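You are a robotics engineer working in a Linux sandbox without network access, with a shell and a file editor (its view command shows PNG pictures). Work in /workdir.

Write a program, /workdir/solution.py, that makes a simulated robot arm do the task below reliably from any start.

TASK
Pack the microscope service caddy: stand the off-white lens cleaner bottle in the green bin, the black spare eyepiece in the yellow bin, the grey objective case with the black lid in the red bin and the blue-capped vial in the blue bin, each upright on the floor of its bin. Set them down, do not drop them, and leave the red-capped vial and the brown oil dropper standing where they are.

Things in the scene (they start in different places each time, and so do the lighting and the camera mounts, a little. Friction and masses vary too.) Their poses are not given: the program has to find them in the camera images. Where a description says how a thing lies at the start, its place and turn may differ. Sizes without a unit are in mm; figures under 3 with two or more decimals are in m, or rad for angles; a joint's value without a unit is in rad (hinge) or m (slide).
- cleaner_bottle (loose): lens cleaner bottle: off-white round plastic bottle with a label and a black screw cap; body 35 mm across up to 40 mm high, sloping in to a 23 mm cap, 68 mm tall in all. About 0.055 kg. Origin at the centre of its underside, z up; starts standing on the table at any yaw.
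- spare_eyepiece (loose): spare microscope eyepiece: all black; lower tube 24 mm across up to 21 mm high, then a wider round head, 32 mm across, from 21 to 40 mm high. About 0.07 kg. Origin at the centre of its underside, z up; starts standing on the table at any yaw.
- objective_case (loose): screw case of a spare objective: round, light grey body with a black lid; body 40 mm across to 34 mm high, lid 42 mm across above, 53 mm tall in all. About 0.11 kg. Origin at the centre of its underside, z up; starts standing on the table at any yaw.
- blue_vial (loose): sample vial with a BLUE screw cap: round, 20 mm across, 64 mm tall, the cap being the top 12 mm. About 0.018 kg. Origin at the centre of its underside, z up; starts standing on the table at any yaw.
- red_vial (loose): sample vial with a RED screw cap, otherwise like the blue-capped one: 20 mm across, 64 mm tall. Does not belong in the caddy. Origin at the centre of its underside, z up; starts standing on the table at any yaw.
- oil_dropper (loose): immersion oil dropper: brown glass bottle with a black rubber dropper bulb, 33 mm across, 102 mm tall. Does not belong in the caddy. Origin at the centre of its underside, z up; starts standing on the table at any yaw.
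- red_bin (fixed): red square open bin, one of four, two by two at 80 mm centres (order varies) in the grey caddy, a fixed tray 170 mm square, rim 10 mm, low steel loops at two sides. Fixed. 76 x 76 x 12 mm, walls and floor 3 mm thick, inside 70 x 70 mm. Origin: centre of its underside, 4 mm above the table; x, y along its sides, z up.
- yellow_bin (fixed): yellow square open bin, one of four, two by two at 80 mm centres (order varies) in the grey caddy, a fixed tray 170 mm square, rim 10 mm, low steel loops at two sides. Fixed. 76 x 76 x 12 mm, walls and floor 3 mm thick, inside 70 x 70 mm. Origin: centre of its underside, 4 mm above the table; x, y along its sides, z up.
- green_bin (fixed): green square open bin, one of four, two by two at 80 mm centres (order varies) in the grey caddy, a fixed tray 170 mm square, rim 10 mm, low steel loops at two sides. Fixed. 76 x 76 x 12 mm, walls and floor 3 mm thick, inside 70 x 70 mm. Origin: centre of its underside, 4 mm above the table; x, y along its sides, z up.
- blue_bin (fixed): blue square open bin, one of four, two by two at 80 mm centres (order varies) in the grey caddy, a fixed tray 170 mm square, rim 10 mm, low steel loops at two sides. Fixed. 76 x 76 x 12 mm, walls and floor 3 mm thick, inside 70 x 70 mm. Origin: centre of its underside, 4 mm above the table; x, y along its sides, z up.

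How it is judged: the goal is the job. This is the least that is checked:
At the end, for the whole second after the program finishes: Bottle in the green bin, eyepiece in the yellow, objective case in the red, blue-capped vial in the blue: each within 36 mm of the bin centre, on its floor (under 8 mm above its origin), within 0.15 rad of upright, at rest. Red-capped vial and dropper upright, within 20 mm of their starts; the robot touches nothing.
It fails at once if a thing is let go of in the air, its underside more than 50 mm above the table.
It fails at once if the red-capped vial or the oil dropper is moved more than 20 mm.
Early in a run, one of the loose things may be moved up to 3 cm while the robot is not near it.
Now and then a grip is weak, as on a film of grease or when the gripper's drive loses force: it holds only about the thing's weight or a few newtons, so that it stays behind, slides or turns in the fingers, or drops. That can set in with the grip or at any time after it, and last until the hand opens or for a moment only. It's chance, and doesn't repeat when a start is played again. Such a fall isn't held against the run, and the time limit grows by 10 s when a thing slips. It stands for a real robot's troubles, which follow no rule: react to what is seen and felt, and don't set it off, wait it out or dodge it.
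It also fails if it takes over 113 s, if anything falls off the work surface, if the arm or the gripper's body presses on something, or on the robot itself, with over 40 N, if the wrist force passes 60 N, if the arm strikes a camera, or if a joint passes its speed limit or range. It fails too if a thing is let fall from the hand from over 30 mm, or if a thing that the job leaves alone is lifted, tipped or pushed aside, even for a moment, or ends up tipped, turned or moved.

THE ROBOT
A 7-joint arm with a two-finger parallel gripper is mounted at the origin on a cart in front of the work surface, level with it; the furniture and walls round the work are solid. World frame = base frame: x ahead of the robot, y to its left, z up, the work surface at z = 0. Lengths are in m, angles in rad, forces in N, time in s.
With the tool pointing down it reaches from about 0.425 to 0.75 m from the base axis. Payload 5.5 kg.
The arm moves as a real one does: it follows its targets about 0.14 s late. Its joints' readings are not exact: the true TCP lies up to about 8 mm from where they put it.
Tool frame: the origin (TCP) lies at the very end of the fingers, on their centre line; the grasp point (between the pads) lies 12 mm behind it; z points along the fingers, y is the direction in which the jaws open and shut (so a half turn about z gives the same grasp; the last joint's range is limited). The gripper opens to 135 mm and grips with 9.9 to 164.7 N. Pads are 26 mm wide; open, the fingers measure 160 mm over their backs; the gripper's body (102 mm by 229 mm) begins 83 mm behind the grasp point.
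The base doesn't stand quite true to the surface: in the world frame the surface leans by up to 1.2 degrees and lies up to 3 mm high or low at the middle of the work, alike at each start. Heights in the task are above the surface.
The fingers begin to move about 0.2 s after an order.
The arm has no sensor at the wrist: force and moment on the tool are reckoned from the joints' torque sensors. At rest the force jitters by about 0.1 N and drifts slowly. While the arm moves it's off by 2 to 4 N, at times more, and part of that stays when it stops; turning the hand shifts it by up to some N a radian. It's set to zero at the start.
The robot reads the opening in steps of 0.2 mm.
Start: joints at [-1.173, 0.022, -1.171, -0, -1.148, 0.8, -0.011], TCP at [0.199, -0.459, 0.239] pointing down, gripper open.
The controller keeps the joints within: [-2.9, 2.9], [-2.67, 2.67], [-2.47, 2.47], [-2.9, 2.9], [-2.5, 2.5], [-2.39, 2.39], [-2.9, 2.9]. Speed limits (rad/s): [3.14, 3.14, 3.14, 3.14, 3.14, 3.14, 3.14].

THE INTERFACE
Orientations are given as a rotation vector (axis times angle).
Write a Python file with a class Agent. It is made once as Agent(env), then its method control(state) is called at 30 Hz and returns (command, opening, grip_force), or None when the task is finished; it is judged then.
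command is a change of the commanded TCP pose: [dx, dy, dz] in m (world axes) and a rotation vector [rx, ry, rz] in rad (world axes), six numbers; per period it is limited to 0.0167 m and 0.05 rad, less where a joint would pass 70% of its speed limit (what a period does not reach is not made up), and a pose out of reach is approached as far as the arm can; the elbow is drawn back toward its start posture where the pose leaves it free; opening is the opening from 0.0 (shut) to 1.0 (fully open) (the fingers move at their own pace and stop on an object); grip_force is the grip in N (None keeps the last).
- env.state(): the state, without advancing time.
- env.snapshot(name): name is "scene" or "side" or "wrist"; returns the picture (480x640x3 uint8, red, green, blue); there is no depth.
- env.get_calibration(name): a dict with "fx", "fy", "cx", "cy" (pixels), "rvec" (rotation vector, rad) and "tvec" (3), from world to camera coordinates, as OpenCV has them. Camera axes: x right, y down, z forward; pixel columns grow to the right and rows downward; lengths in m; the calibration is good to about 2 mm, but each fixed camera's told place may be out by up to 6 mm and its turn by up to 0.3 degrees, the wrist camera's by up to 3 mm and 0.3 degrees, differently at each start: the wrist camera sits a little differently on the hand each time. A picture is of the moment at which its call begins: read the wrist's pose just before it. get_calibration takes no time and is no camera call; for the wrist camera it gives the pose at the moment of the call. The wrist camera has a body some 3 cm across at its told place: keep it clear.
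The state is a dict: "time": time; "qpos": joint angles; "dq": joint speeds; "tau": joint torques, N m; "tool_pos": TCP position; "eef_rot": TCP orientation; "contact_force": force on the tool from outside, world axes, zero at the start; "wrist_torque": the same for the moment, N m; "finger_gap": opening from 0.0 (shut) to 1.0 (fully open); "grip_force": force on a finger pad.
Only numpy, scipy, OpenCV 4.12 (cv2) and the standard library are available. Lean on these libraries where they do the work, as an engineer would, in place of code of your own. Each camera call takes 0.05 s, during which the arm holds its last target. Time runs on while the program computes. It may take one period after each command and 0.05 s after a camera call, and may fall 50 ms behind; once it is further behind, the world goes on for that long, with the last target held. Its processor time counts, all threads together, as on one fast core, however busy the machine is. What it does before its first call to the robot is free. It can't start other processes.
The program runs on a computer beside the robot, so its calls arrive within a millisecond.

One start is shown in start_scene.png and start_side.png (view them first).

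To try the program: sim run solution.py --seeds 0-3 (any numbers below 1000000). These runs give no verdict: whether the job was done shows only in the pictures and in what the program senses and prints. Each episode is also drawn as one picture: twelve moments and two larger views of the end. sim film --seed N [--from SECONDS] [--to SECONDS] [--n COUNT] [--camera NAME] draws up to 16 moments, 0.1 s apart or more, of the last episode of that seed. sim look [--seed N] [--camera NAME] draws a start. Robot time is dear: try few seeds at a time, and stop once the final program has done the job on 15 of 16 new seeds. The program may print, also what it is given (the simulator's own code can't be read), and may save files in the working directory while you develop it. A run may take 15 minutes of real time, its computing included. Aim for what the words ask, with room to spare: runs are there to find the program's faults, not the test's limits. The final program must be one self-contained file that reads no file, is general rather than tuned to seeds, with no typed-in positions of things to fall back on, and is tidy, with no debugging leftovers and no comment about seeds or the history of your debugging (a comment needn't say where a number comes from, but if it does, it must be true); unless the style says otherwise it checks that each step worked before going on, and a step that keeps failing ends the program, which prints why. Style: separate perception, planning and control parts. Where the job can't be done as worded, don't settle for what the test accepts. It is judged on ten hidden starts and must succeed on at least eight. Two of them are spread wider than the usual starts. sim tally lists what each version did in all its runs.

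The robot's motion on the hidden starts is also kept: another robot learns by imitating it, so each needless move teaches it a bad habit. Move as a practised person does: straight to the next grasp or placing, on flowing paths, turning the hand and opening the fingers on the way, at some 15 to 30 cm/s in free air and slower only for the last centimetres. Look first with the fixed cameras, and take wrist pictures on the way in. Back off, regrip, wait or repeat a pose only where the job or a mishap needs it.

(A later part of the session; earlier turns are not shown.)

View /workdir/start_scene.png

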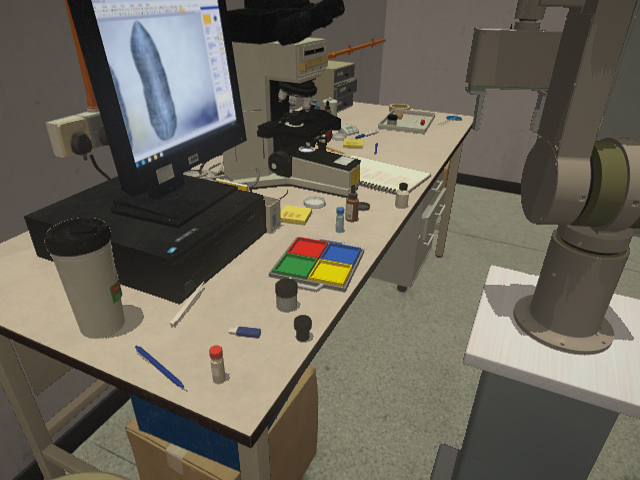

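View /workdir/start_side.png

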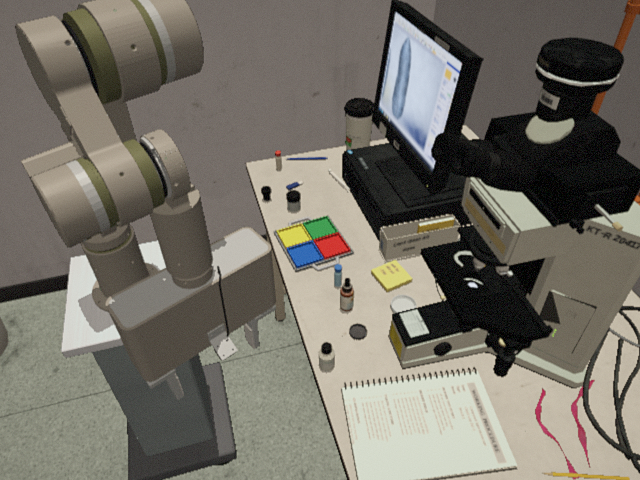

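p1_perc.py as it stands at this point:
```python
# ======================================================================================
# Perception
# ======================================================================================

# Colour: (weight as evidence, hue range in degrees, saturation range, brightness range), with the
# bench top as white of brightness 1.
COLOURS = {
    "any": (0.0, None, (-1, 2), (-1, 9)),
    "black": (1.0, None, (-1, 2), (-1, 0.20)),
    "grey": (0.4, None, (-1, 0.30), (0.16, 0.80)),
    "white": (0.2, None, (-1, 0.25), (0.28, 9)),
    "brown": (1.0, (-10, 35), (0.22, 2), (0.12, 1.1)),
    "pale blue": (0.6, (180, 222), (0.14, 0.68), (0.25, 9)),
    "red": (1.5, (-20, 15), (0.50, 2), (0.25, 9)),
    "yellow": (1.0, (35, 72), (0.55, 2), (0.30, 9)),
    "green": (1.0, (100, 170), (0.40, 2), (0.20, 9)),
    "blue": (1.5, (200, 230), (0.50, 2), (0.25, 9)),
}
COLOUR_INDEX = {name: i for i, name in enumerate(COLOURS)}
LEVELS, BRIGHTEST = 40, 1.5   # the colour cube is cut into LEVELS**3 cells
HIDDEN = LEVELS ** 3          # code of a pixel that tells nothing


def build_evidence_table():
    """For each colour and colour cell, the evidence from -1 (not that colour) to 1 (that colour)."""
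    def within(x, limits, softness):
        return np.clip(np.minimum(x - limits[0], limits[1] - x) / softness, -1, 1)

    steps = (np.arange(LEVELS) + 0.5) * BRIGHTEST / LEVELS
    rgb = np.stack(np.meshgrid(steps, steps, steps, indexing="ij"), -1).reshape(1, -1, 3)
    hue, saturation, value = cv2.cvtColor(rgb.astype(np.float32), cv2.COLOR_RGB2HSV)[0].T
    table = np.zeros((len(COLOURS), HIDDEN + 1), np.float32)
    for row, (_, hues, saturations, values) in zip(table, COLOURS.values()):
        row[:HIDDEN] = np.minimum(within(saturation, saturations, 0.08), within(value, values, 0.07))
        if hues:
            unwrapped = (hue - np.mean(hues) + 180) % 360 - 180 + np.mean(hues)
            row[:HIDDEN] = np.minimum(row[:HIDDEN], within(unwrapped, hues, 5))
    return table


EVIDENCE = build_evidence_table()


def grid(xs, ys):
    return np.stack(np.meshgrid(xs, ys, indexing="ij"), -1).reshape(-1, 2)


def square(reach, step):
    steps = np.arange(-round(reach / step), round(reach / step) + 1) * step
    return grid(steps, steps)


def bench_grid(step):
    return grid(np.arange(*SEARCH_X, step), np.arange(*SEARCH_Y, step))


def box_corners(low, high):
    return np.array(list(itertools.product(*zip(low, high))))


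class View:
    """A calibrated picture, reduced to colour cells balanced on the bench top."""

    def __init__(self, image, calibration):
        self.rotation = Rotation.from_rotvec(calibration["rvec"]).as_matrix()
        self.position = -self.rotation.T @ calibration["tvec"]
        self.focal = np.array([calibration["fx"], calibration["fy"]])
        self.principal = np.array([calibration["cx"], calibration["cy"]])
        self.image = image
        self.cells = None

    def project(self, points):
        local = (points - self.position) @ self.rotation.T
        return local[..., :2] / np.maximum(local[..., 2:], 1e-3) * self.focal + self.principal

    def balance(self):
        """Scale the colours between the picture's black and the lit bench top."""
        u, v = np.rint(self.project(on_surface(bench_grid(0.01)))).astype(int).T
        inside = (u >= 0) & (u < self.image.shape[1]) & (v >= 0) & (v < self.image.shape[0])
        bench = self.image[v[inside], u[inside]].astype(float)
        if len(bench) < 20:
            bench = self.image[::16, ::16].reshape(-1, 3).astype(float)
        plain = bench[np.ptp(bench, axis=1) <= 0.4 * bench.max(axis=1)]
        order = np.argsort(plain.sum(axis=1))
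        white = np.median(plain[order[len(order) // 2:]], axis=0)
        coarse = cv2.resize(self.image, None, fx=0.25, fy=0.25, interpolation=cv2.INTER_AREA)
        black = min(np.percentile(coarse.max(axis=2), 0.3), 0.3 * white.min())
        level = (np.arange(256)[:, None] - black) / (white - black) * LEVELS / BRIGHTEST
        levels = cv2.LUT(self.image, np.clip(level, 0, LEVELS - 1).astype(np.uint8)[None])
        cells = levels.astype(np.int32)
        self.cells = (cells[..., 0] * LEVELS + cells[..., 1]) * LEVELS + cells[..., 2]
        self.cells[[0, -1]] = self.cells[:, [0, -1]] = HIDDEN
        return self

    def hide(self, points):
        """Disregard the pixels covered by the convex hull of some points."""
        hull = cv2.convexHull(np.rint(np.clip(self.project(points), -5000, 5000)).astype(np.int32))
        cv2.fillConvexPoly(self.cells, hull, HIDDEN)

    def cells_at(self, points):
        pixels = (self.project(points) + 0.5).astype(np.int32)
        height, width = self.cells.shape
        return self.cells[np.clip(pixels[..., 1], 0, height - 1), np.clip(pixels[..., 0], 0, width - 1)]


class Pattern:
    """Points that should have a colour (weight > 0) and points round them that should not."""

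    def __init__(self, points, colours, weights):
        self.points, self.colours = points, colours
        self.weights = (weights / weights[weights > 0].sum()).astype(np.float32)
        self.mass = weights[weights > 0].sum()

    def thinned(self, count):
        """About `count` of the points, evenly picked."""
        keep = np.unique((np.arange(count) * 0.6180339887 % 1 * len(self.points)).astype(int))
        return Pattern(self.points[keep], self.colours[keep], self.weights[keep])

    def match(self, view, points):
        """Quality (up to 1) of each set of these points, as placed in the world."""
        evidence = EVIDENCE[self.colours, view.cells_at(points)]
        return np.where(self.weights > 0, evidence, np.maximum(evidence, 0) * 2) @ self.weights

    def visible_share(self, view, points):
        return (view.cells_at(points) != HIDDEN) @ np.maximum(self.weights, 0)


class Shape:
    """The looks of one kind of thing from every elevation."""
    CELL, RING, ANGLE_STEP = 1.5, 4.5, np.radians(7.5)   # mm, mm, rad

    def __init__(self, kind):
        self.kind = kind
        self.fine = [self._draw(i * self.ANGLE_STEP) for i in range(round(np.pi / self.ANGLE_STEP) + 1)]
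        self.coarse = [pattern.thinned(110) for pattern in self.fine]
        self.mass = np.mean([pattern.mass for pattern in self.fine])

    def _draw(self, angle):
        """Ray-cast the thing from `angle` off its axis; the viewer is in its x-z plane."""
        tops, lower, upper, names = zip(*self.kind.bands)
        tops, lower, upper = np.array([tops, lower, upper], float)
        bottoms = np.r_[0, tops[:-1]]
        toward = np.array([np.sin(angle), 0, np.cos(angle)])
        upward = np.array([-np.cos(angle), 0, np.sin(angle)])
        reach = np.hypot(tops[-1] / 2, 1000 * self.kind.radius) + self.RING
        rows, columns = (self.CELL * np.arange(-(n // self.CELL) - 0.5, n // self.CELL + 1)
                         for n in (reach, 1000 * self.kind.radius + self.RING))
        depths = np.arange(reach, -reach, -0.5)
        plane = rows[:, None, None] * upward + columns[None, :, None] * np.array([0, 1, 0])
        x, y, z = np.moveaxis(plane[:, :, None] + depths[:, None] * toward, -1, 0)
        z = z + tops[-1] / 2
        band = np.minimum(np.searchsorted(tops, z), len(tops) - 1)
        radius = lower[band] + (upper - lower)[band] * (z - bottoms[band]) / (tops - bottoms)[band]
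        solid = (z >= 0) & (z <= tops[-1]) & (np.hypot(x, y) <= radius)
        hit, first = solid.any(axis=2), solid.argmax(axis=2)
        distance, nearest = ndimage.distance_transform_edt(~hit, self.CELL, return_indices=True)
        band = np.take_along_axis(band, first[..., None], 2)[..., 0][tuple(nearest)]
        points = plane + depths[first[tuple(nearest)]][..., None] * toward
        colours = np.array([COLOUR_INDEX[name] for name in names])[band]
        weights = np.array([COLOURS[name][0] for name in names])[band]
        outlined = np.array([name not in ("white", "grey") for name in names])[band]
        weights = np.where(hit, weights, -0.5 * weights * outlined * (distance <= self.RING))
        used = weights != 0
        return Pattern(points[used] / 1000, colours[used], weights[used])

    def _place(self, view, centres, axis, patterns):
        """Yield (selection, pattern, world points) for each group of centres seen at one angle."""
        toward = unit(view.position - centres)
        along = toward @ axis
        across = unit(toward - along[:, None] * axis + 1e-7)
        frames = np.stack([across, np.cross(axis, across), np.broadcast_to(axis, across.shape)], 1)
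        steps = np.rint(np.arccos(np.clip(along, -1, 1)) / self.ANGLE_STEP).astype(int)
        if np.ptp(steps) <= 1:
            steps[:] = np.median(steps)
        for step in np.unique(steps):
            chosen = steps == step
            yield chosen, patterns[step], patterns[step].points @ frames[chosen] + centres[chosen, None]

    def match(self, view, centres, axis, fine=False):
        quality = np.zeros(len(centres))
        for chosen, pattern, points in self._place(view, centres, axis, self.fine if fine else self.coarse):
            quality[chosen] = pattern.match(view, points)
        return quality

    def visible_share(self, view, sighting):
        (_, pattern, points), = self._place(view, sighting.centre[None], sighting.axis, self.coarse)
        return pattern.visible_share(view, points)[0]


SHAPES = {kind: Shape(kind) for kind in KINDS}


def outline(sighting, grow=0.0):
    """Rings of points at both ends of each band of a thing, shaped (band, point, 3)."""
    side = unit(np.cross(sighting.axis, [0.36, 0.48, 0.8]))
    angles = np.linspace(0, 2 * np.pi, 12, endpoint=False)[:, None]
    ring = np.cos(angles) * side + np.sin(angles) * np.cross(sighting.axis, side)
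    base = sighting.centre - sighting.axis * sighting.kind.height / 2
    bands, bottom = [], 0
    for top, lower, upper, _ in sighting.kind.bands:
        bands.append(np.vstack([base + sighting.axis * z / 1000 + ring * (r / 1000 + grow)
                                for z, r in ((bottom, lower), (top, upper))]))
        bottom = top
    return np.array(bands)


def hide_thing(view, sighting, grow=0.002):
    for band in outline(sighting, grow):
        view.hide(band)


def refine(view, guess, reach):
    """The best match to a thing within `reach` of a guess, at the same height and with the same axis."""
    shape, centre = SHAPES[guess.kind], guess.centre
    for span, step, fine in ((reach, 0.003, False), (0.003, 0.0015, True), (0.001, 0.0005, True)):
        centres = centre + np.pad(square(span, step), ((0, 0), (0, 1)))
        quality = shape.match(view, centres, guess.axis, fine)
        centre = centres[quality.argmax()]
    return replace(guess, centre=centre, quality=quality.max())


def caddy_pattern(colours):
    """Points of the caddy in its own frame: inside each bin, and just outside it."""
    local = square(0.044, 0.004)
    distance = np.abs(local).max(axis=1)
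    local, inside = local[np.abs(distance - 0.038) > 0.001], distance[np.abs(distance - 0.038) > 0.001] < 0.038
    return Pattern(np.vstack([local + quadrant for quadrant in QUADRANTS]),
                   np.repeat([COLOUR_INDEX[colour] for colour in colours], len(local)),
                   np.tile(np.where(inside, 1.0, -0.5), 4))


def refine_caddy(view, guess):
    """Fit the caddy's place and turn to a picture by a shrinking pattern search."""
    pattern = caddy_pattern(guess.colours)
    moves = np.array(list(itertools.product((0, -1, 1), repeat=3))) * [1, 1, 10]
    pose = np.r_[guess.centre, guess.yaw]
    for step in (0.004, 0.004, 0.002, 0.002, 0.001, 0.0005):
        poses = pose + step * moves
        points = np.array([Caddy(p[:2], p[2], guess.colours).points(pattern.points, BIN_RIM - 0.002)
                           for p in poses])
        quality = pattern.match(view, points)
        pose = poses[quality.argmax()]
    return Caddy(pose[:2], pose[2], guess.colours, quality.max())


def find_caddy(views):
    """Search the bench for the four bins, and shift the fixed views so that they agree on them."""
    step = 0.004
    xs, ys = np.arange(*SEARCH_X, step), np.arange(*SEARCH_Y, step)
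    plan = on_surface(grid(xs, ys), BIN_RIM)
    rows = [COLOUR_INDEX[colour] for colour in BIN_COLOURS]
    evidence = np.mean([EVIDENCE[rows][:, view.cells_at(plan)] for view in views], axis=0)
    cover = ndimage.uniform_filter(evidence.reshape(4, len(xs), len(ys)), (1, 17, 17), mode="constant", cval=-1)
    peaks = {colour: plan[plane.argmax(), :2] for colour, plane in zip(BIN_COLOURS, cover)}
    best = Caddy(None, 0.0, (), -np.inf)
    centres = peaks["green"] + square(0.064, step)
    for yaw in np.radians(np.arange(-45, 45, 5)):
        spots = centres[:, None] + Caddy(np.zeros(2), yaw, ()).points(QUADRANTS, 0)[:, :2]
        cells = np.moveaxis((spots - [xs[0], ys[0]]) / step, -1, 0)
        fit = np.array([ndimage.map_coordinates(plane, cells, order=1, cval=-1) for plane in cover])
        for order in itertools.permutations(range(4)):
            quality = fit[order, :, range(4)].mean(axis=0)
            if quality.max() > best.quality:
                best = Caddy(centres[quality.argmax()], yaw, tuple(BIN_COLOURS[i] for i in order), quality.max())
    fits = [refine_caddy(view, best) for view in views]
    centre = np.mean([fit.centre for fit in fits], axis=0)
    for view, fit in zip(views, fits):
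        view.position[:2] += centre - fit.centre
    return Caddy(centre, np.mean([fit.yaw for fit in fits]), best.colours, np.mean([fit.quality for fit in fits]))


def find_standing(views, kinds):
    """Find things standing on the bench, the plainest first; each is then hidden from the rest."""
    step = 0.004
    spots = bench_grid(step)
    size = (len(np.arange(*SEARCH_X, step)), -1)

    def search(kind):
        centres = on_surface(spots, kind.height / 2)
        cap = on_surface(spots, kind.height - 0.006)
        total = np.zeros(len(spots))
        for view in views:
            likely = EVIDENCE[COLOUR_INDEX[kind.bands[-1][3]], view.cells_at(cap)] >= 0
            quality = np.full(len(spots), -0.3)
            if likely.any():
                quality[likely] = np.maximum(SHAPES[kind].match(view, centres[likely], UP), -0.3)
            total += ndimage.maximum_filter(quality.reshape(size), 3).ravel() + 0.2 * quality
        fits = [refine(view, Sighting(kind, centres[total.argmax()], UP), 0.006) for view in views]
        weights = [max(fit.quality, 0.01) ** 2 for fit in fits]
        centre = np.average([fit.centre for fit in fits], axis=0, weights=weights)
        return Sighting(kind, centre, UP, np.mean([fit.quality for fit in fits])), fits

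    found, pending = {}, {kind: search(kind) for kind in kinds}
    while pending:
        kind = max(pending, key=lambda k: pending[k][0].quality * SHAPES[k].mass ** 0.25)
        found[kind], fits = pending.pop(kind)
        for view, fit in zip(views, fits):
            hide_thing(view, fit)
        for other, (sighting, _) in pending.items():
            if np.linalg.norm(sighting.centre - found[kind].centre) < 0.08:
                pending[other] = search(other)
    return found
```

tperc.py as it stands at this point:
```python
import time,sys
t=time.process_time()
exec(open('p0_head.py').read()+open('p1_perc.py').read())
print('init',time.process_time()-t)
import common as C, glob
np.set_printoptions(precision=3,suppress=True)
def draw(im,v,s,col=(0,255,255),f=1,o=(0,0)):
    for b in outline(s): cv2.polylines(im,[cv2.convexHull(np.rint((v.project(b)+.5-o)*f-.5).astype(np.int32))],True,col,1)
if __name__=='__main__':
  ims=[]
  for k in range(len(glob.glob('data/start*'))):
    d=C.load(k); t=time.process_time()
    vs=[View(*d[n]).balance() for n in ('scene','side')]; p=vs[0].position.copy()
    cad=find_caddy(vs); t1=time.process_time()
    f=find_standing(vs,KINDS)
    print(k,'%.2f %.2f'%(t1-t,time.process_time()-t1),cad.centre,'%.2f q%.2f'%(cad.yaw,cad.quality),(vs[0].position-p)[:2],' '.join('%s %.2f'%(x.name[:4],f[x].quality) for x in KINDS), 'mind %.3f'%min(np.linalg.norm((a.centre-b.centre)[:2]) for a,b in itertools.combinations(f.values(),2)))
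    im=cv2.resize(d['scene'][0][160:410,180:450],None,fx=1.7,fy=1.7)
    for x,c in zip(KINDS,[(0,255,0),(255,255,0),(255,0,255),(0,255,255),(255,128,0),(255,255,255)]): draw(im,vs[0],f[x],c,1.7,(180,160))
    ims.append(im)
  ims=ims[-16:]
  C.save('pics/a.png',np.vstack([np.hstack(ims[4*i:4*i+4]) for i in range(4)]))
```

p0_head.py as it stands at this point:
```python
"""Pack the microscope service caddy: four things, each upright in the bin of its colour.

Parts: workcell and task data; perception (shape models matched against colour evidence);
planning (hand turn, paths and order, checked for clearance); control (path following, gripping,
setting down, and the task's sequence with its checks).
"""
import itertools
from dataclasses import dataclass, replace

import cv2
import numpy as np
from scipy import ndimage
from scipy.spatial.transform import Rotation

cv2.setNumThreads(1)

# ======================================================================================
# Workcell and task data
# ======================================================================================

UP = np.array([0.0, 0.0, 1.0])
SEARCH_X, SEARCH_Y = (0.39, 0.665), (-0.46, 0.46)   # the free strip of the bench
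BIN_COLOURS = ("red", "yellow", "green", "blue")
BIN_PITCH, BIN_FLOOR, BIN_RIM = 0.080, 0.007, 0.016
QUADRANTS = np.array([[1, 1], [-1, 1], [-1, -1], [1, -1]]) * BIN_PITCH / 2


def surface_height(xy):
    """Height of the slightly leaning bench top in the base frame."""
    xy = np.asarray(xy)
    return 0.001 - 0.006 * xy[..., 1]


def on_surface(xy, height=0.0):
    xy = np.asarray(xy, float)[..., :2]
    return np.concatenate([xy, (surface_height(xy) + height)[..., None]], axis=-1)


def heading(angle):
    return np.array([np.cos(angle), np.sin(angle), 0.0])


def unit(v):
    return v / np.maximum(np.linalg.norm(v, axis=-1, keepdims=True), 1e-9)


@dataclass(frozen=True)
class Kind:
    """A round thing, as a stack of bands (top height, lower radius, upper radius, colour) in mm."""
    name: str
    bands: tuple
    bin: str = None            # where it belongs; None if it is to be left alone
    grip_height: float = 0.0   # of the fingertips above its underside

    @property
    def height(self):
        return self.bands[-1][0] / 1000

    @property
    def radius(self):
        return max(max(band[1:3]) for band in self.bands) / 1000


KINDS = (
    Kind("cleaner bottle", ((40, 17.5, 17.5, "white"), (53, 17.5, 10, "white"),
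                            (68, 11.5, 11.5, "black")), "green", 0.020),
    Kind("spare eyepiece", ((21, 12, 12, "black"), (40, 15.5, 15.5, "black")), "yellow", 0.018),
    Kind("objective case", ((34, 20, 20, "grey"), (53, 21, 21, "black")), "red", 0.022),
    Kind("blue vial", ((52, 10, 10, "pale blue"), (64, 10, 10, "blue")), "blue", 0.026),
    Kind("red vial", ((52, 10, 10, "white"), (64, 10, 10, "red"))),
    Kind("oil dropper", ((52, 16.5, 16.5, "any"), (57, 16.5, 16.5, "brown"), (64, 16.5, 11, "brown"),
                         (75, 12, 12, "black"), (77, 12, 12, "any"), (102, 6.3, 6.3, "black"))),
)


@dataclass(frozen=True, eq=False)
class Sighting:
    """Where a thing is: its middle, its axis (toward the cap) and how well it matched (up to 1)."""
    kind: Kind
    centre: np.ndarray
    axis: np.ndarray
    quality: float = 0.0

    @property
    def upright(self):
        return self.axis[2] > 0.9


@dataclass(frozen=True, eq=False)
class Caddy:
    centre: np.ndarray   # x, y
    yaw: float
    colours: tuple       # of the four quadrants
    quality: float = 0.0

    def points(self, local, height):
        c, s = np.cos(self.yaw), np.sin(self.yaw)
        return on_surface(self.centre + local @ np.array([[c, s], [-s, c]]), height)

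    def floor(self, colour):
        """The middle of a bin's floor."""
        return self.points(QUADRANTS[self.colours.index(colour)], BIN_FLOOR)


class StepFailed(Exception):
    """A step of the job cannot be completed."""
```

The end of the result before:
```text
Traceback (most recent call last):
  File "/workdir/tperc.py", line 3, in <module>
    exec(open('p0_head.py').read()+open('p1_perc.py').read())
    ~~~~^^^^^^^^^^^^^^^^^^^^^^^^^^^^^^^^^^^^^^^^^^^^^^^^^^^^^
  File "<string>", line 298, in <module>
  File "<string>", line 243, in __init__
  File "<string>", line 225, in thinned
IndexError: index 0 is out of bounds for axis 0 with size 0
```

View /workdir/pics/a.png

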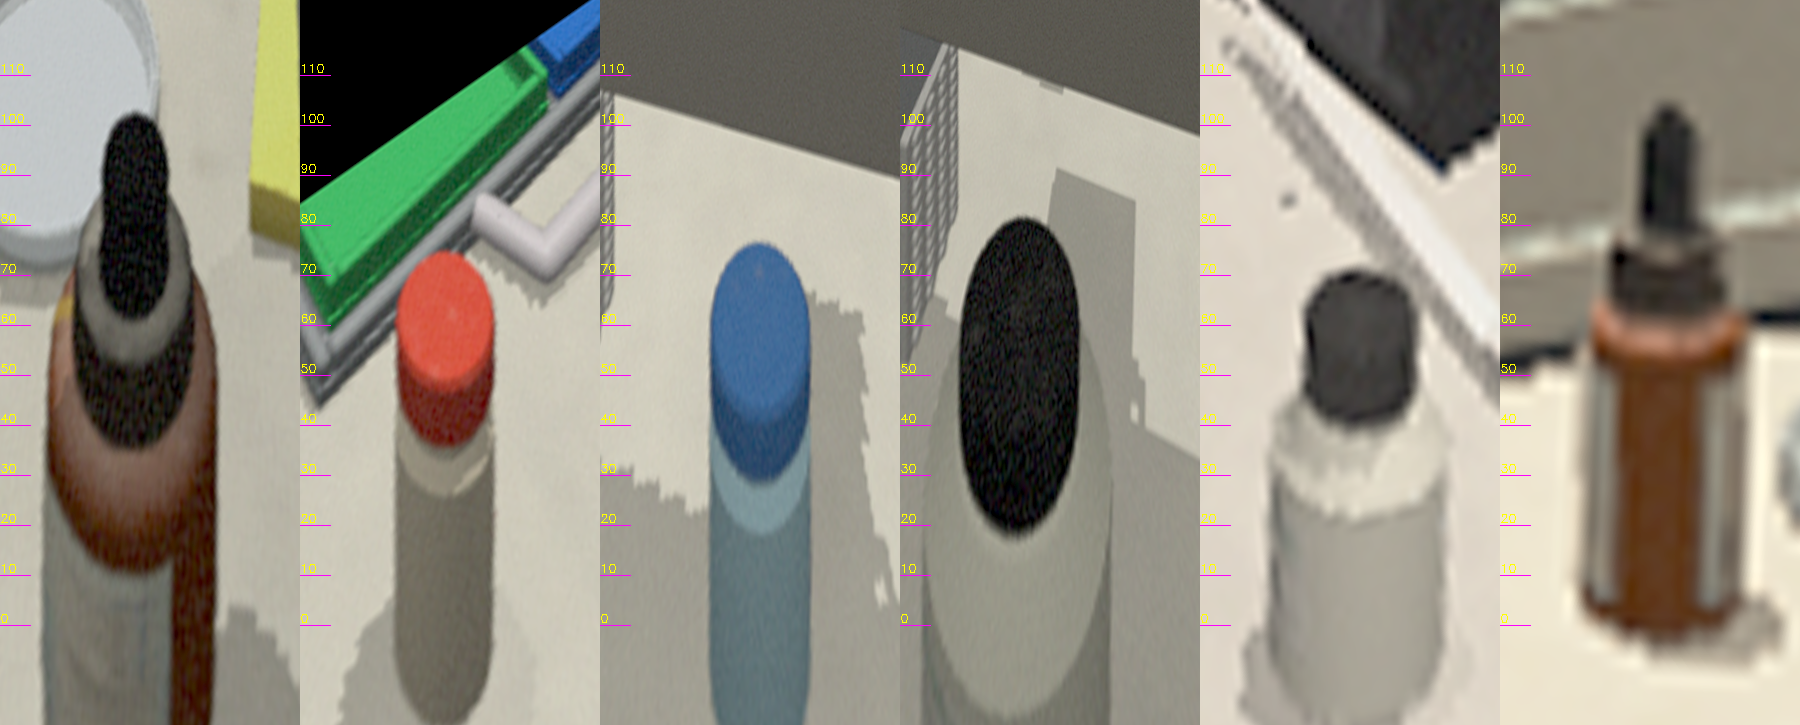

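```bash
cd /workdir; sed -i 's/"any": (0.0,/"any": (0.02,/; s/not in ("white", "grey")/not in ("any", "white", "grey")/' p1_perc.py; rm pics/a.png; OMP_NUM_THREADS=1 python3 tperc.py
```

View /workdir/pics/a.png

```text
init 1.614504148
0 0.07 0.17 [0.502 0.038] -0.20 q0.87 [ 0.002 -0.002] clea 0.68 spar 0.41 obje 0.52 blue 0.54 red  0.57 oil  0.41 mind 0.071
1 0.07 0.12 [0.523 0.018] 0.17 q0.86 [ 0.002 -0.009] clea 0.47 spar 0.46 obje 0.66 blue 0.48 red  0.59 oil  0.54 mind 0.084
2 0.07 0.15 [0.524 0.061] -0.15 q0.85 [ 0.006 -0.005] clea 0.56 spar 0.54 obje 0.61 blue 0.52 red  0.64 oil  0.54 mind 0.067
3 0.07 0.17 [0.514 0.041] 0.05 q0.90 [ 0.    -0.005] clea 0.62 spar 0.55 obje 0.74 blue 0.54 red  0.62 oil  0.57 mind 0.057
4 0.07 0.20 [ 0.512 -0.007] -0.16 q0.83 [-0.002 -0.002] clea 0.34 spar 0.47 obje 0.23 blue 0.33 red  0.53 oil  0.08 mind 0.017
5 0.07 0.14 [0.518 0.106] -0.06 q0.85 [0.    0.002] clea 0.60 spar -0.04 obje 0.30 blue 0.51 red  0.56 oil  0.26 mind 0.086
6 0.07 0.13 [0.533 0.016] -0.08 q0.85 [-0.003  0.001] clea 0.59 spar 0.54 obje 0.65 blue 0.38 red  0.61 oil  0.57 mind 0.080
7 0.07 0.15 [ 0.492 -0.068] -0.11 q0.83 [ 0.002 -0.003] clea 0.38 spar 0.03 obje 0.28 blue 0.17 red  0.24 oil  0.29 mind 0.061
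8 0.06 0.12 [ 0.528 -0.007] 0.12 q0.75 [-0.003 -0.004] clea 0.28 spar -0.30 obje 0.16 blue 0.26 red  0.58 oil  0.19 mind 0.034
9 0.06 0.10 [0.511 0.037] -0.14 q0.57 [0.001 0.003] clea 0.16 spar -0.88 obje -0.09 blue 0.26 red  0.47 oil  0.05 mind 0.004
10 0.06 0.16 [0.51  0.025] 0.11 q0.88 [-0.    -0.002] clea 0.64 spar 0.32 obje 0.33 blue 0.30 red  0.56 oil  0.31 mind 0.055
11 0.06 0.10 [0.533 0.01 ] -0.18 q0.74 [0.003 0.   ] clea 0.21 spar -0.20 obje 0.12 blue 0.19 red  0.49 oil  0.25 mind 0.089
12 0.06 0.15 [ 0.526 -0.002] -0.12 q0.84 [-0.003  0.   ] clea 0.66 spar 0.43 obje 0.68 blue 0.40 red  0.49 oil  0.55 mind 0.058
13 0.07 0.13 [0.527 0.058] 0.15 q0.91 [-0.001 -0.007] clea 0.36 spar -0.30 obje 0.11 blue 0.33 red  0.47 oil  0.12 mind 0.012
14 0.06 0.16 [ 0.491 -0.006] -0.10 q0.90 [-0.     0.001] clea 0.66 spar 0.55 obje 0.69 blue 0.43 red  0.56 oil  0.59 mind 0.066
15 0.07 0.19 [0.515 0.08 ] -0.18 q0.84 [ 0.003 -0.005] clea 0.62 spar 0.53 obje 0.64 blue 0.39 red  0.53 oil  0.58 mind 0.060
```

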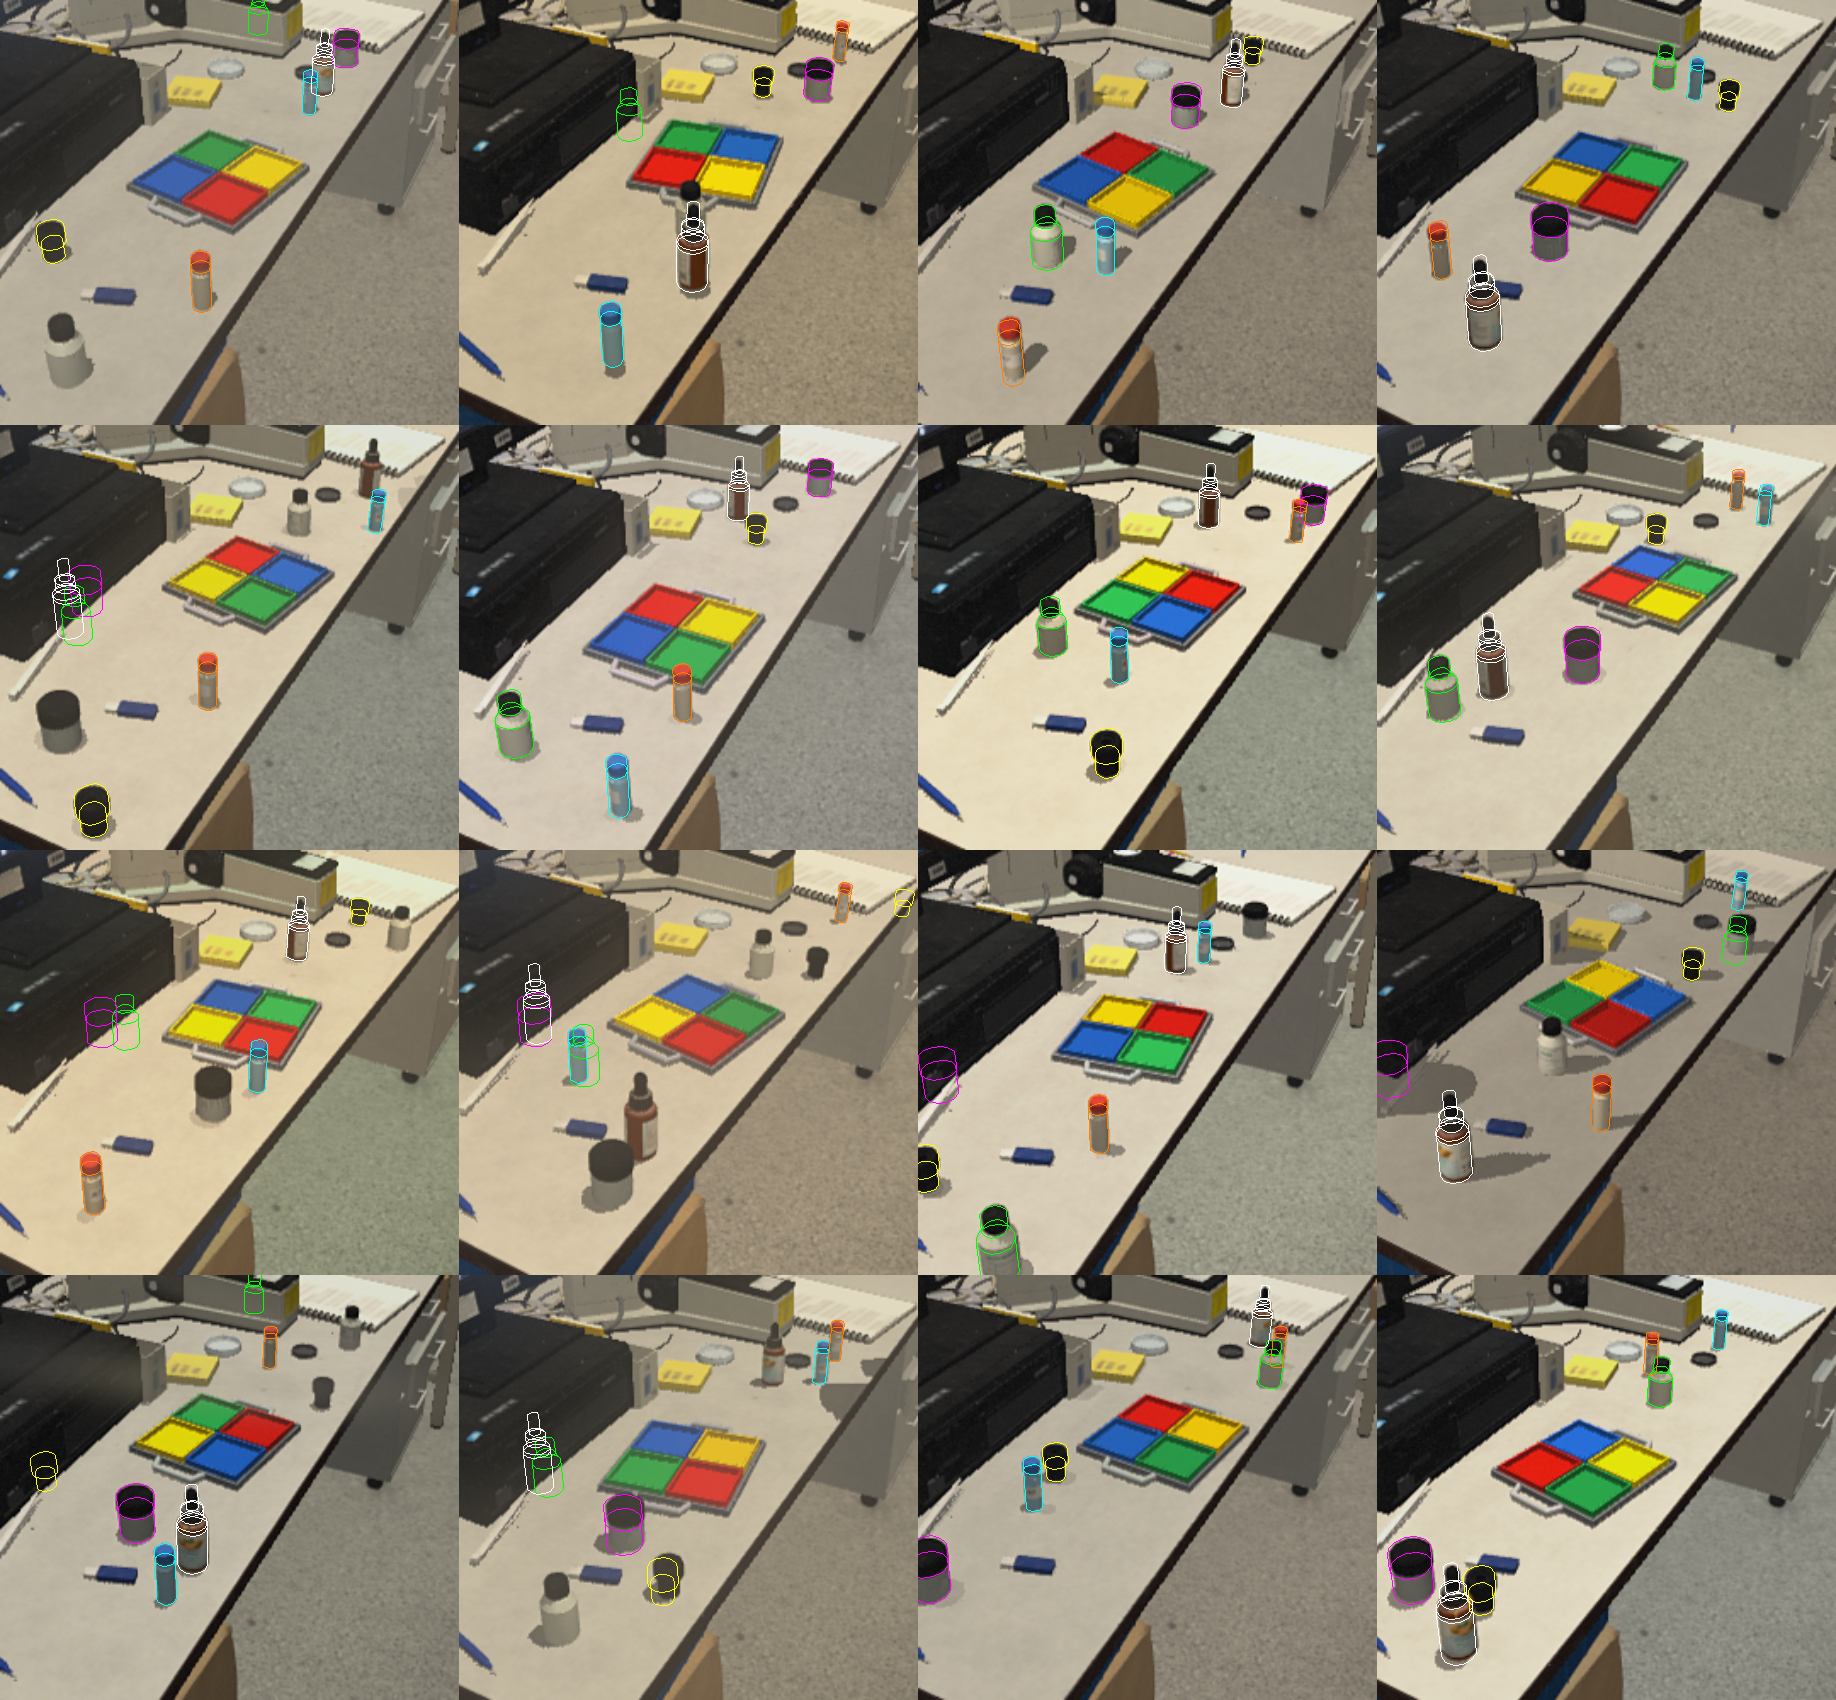

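```bash
cd /workdir; python3 - <<'E'
s=open('p0_head.py').read()
s=s.replace('''BIN_COLOURS =''','''FURNITURE = (   # keep-out boxes (low corner, high corner), measured in the cameras' pictures
    ((0.667, -0.050, 0.00), (1.00, 0.287, 0.105)),    # computer
    ((0.652, -0.095, 0.00), (0.85, -0.050, 0.090)),   # box of wipes
    ((0.755, -0.125, 0.19), (0.85, 0.285, 0.560)),    # monitor
    ((0.700, 0.315, 0.00), (0.81, 0.430, 0.200)),     # cup
    ((0.573, -0.430, 0.00), (0.90, -0.338, 0.095)),   # microscope: foot
    ((0.660, -0.480, 0.10), (0.90, -0.260, 0.200)),   # stage
    ((0.720, -0.480, 0.20), (0.90, -0.290, 0.420)),   # head
    ((0.620, -0.450, 0.41), (0.90, -0.270, 0.530)),   # eyepieces
)
BIN_COLOURS =''',1)
open('p0_head.py','w').write(s)
s=open('p1_perc.py').read()
i=s.index('class View'); j=s.index('    def cells_at')
s=s[:i]+'''class View:
    """A calibrated picture, reduced to colour cells, without the furniture and the given solids."""

    def __init__(self, image, calibration, solids=()):
        self.rotation = Rotation.from_rotvec(calibration["rvec"]).as_matrix()
        self.position = -self.rotation.T @ calibration["tvec"]
        self.focal = np.array([calibration["fx"], calibration["fy"]])
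        self.principal = np.array([calibration["cx"], calibration["cy"]])
        clear = np.zeros(image.shape[:2], np.uint8)
        clear[1:-1, 1:-1] = 1
        for corners in [box_corners(*box) for box in FURNITURE] + list(solids):
            self._fill(clear, corners, 0)
        levels = self._balance(image, clear).astype(np.uint16)
        self.cells = (levels[..., 0] * LEVELS + levels[..., 1]) * LEVELS + levels[..., 2]
        self.cells[clear == 0] = HIDDEN

    def project(self, points):
        local = (points - self.position) @ self.rotation.T
        return local[..., :2] / np.maximum(local[..., 2:], 0.01) * self.focal + self.principal

    def _fill(self, picture, points, value):
        if ((points - self.position) @ self.rotation[2]).max() > 0.01:
            cv2.fillConvexPoly(picture, cv2.convexHull(np.rint(self.project(points)).astype(np.int32)), value)

    def _balance(self, image, clear):
        """Scale the colours between the darkest things on the bench and the lit bench top."""
        strip = np.zeros_like(clear)
        self._fill(strip, box_corners((SEARCH_X[0] + 0.02, SEARCH_Y[0], 0), (SEARCH_X[1] - 0.02, SEARCH_Y[1], 0)), 1)
        smooth = cv2.blur(image, (3, 3))[::2, ::2]
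        chosen = (strip & clear)[::2, ::2] > 0
        bench = smooth[chosen] if chosen.sum() > 500 else smooth.reshape(-1, 3)
        bench = bench[::len(bench) // 8000 + 1].astype(float)
        brightness = bench.max(axis=1)
        plain = brightness - bench.min(axis=1) <= 0.4 * brightness
        white = np.median(bench[plain & (brightness >= np.median(brightness[plain]))], axis=0)
        black = np.minimum(bench[brightness <= np.percentile(brightness, 0.6)].mean(axis=0), self.darkest * white)
        level = (np.arange(256)[:, None] - black) / (white - black) * LEVELS / BRIGHTEST
        self.bw=black,white
        return cv2.LUT(image, np.clip(level, 0, LEVELS - 1).astype(np.uint8)[None])

    darkest = 0.5

    def hide(self, points):
        """Disregard the pixels covered by the convex hull of some points."""
        self._fill(self.cells, points, HIDDEN)

'''+s[j:]
s=s.replace('(-1, 2), (-1, 0.20))','(-1, 2), (-1, 0.26))')
open('p1_perc.py','w').write(s)
s=open('tperc.py').read().replace('.balance()','').replace("(vs[0].position-p)[:2],","['%.2f'%(v.bw[0]/v.bw[1]).mean() for v in vs],")
open('tperc.py','w').write(s)
E
rm pics/a.png; OMP_NUM_THREADS=1 python3 tperc.py
```

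View /workdir/pics/a.png

```text
init 1.603114385
0 0.07 0.34 [0.502 0.038] -0.20 q0.88 ['0.30', '0.08'] clea 0.75 spar 0.63 obje 0.72 blue 0.47 red  0.62 oil  0.66 mind 0.071
1 0.07 0.27 [0.523 0.019] 0.17 q0.88 ['0.11', '0.09'] clea 0.51 spar 0.62 obje 0.72 blue 0.48 red  0.63 oil  0.63 mind 0.084
2 0.07 0.32 [0.524 0.061] -0.16 q0.88 ['0.12', '0.07'] clea 0.63 spar 0.62 obje 0.66 blue 0.54 red  0.67 oil  0.62 mind 0.066
3 0.07 0.39 [0.514 0.041] 0.05 q0.91 ['0.10', '0.08'] clea 0.51 spar 0.67 obje 0.82 blue 0.54 red  0.63 oil  0.64 mind 0.056
4 0.07 0.30 [ 0.512 -0.006] -0.16 q0.90 ['0.16', '0.26'] clea 0.72 spar 0.76 obje 0.80 blue 0.50 red  0.61 oil  0.68 mind 0.119
5 0.07 0.28 [0.518 0.106] -0.05 q0.87 ['0.21', '0.07'] clea 0.67 spar 0.63 obje 0.75 blue 0.57 red  0.60 oil  0.34 mind 0.087
6 0.07 0.30 [0.533 0.015] -0.07 q0.87 ['0.07', '0.07'] clea 0.59 spar 0.61 obje 0.73 blue 0.40 red  0.61 oil  0.31 mind 0.082
7 0.07 0.43 [ 0.491 -0.068] -0.10 q0.88 ['0.23', '0.24'] clea 0.63 spar 0.71 obje 0.84 blue 0.28 red  0.31 oil  0.41 mind 0.061
8 0.06 0.32 [ 0.528 -0.006] 0.12 q0.83 ['0.29', '0.32'] clea 0.79 spar 0.74 obje 0.74 blue 0.38 red  0.68 oil  0.46 mind 0.070
9 0.07 0.41 [0.511 0.036] -0.14 q0.90 ['0.30', '0.38'] clea 0.63 spar 0.13 obje 0.77 blue 0.64 red  0.68 oil  0.50 mind 0.067
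10 0.07 0.34 [0.51  0.025] 0.11 q0.90 ['0.09', '0.30'] clea 0.80 spar 0.66 obje 0.77 blue 0.34 red  0.62 oil  0.61 mind 0.055
11 0.07 0.27 [0.534 0.011] -0.18 q0.90 ['0.13', '0.36'] clea 0.76 spar 0.66 obje 0.66 blue 0.55 red  0.79 oil  0.77 mind 0.122
12 0.07 0.36 [ 0.526 -0.003] -0.13 q0.86 ['0.09', '0.07'] clea 0.67 spar -0.03 obje 0.75 blue 0.42 red  0.39 oil  0.61 mind 0.058
13 0.07 0.34 [0.527 0.058] 0.15 q0.90 ['0.33', '0.10'] clea 0.75 spar 0.65 obje 0.78 blue 0.57 red  0.65 oil  0.51 mind 0.077
14 0.06 0.40 [ 0.491 -0.006] -0.10 q0.90 ['0.09', '0.08'] clea 0.71 spar 0.61 obje 0.76 blue 0.44 red  0.58 oil  0.66 mind 0.066
15 0.07 0.45 [0.515 0.08 ] -0.18 q0.87 ['0.08', '0.08'] clea 0.69 spar 0.61 obje 0.73 blue 0.41 red  0.48 oil  0.62 mind 0.062
```

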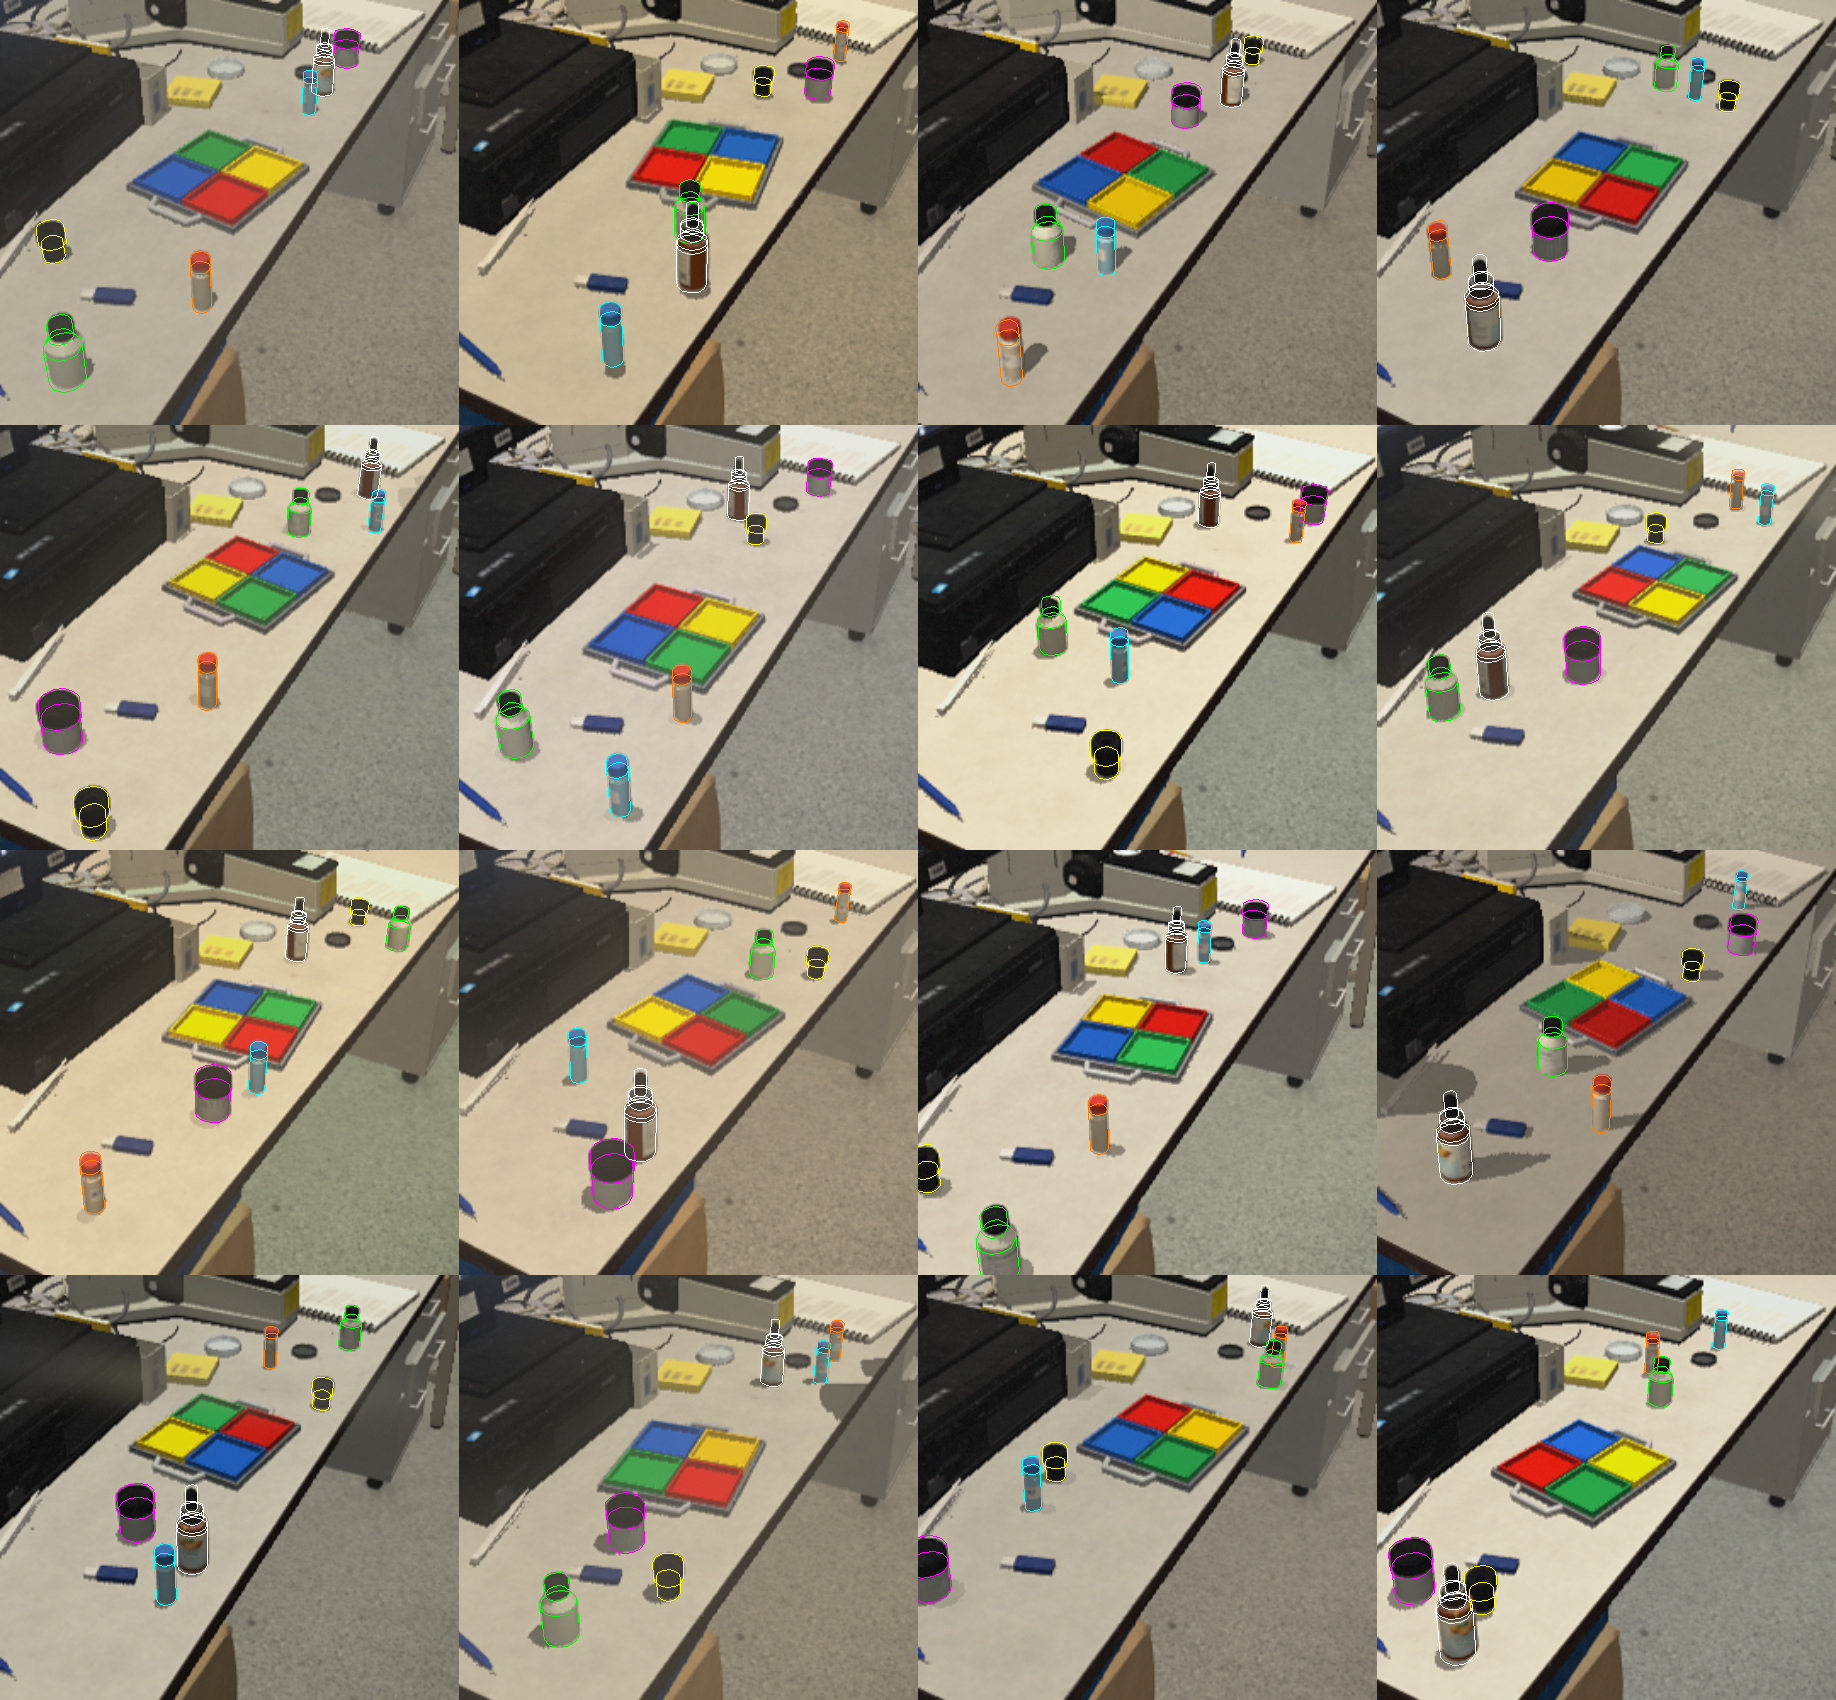

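```bash
cd /workdir; cat > tstat.py <<'E'
exec(open('tperc.py').read().split("if __name__")[0])
import pickle,collections
S=collections.defaultdict(list); gt=[]
steps=(np.arange(LEVELS)+.5)*BRIGHTEST/LEVELS
H=cv2.cvtColor(np.stack(np.meshgrid(steps,steps,steps,indexing='ij'),-1).reshape(1,-1,3).astype(np.float32),cv2.COLOR_RGB2HSV)[0]
for k in range(16):
    d=C.load(k); vs=[View(*d[n]) for n in ('scene','side')]; find_caddy(vs); cells=[v.cells.copy() for v in vs]; f=find_standing(vs,KINDS); gt.append({x.name:f[x].centre for x in KINDS})
    for v,c in zip(vs,cells):
        v.cells=c
        for x in KINDS:
            s=refine(v,f[x],.003)
            (_,p,P),=SHAPES[x]._place(v,s.centre[None],UP,SHAPES[x].fine); cc=v.cells_at(P)[0]
            for ci in np.unique(p.colours):
                m=(p.colours==ci)&(p.weights>0)&(cc!=HIDDEN)
                if m.sum()>5:
                    h=H[cc[m]].copy(); h[:,0]=(h[:,0]+60)%360-60; S[x.name,list(COLOURS)[ci]].append(np.median(h,0))
pickle.dump(gt,open('gt.pkl','wb'))
for k,v in S.items(): print(k,*[np.percentile(np.array(v)[:,i],[0,10,50,90,100]).round(2) for i in range(3)])
E
python3 tstat.py
```

```text
init 2.21613846
('cleaner bottle', 'black') [ 0.  0.  0.  0. 60.] [0.   0.   0.   0.06 0.18] [0.02 0.02 0.06 0.13 0.24]
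('cleaner bottle', 'white') [  0.   0.  60.  60. 120.] [0.   0.   0.04 0.06 0.09] [0.39 0.47 0.58 0.77 0.96]
('spare eyepiece', 'black') [ 0.  0.  0.  0. 60.] [0.   0.   0.   0.   0.15] [0.02 0.02 0.06 0.06 0.32]
('objective case', 'black') [0. 0. 0. 0. 0.] [0.   0.   0.   0.04 0.06] [0.02 0.02 0.06 0.09 0.13]
('objective case', 'grey') [  0.   0. 120. 180. 210.] [0.   0.   0.07 0.09 0.12] [0.32 0.36 0.45 0.58 0.81]
('blue vial', 'pale blue') [ 23.25 200.   204.   205.71 210.  ] [0.14 0.19 0.32 0.43 0.46] [0.47 0.47 0.62 0.77 1.07]
('blue vial', 'blue') [215.29 216.   217.5  220.   220.  ] [0.4  0.63 0.74 0.82 0.88] [0.54 0.66 0.85 0.99 1.03]
('red vial', 'white') [ 0. 30. 30. 30. 60.] [0.04 0.07 0.1  0.13 0.17] [0.39 0.47 0.58 0.73 0.92]
('red vial', 'red') [0.   2.61 5.   6.   6.93] [0.43 0.67 0.76 0.86 0.9 ] [0.43 0.58 0.86 0.99 1.03]
('oil dropper', 'any') [  0.  12.  30.  60. 160.] [0.06 0.07 0.13 0.26 0.47] [0.21 0.32 0.54 0.66 0.84]
('oil dropper', 'black') [ 0.  0.  0.  0. 20.] [0.   0.   0.06 0.33 0.57] [0.02 0.05 0.09 0.14 0.17]
('oil dropper', 'brown') [10.   15.   17.14 20.   24.  ] [0.38 0.42 0.53 0.69 0.91] [0.21 0.28 0.43 0.58 0.62]
```

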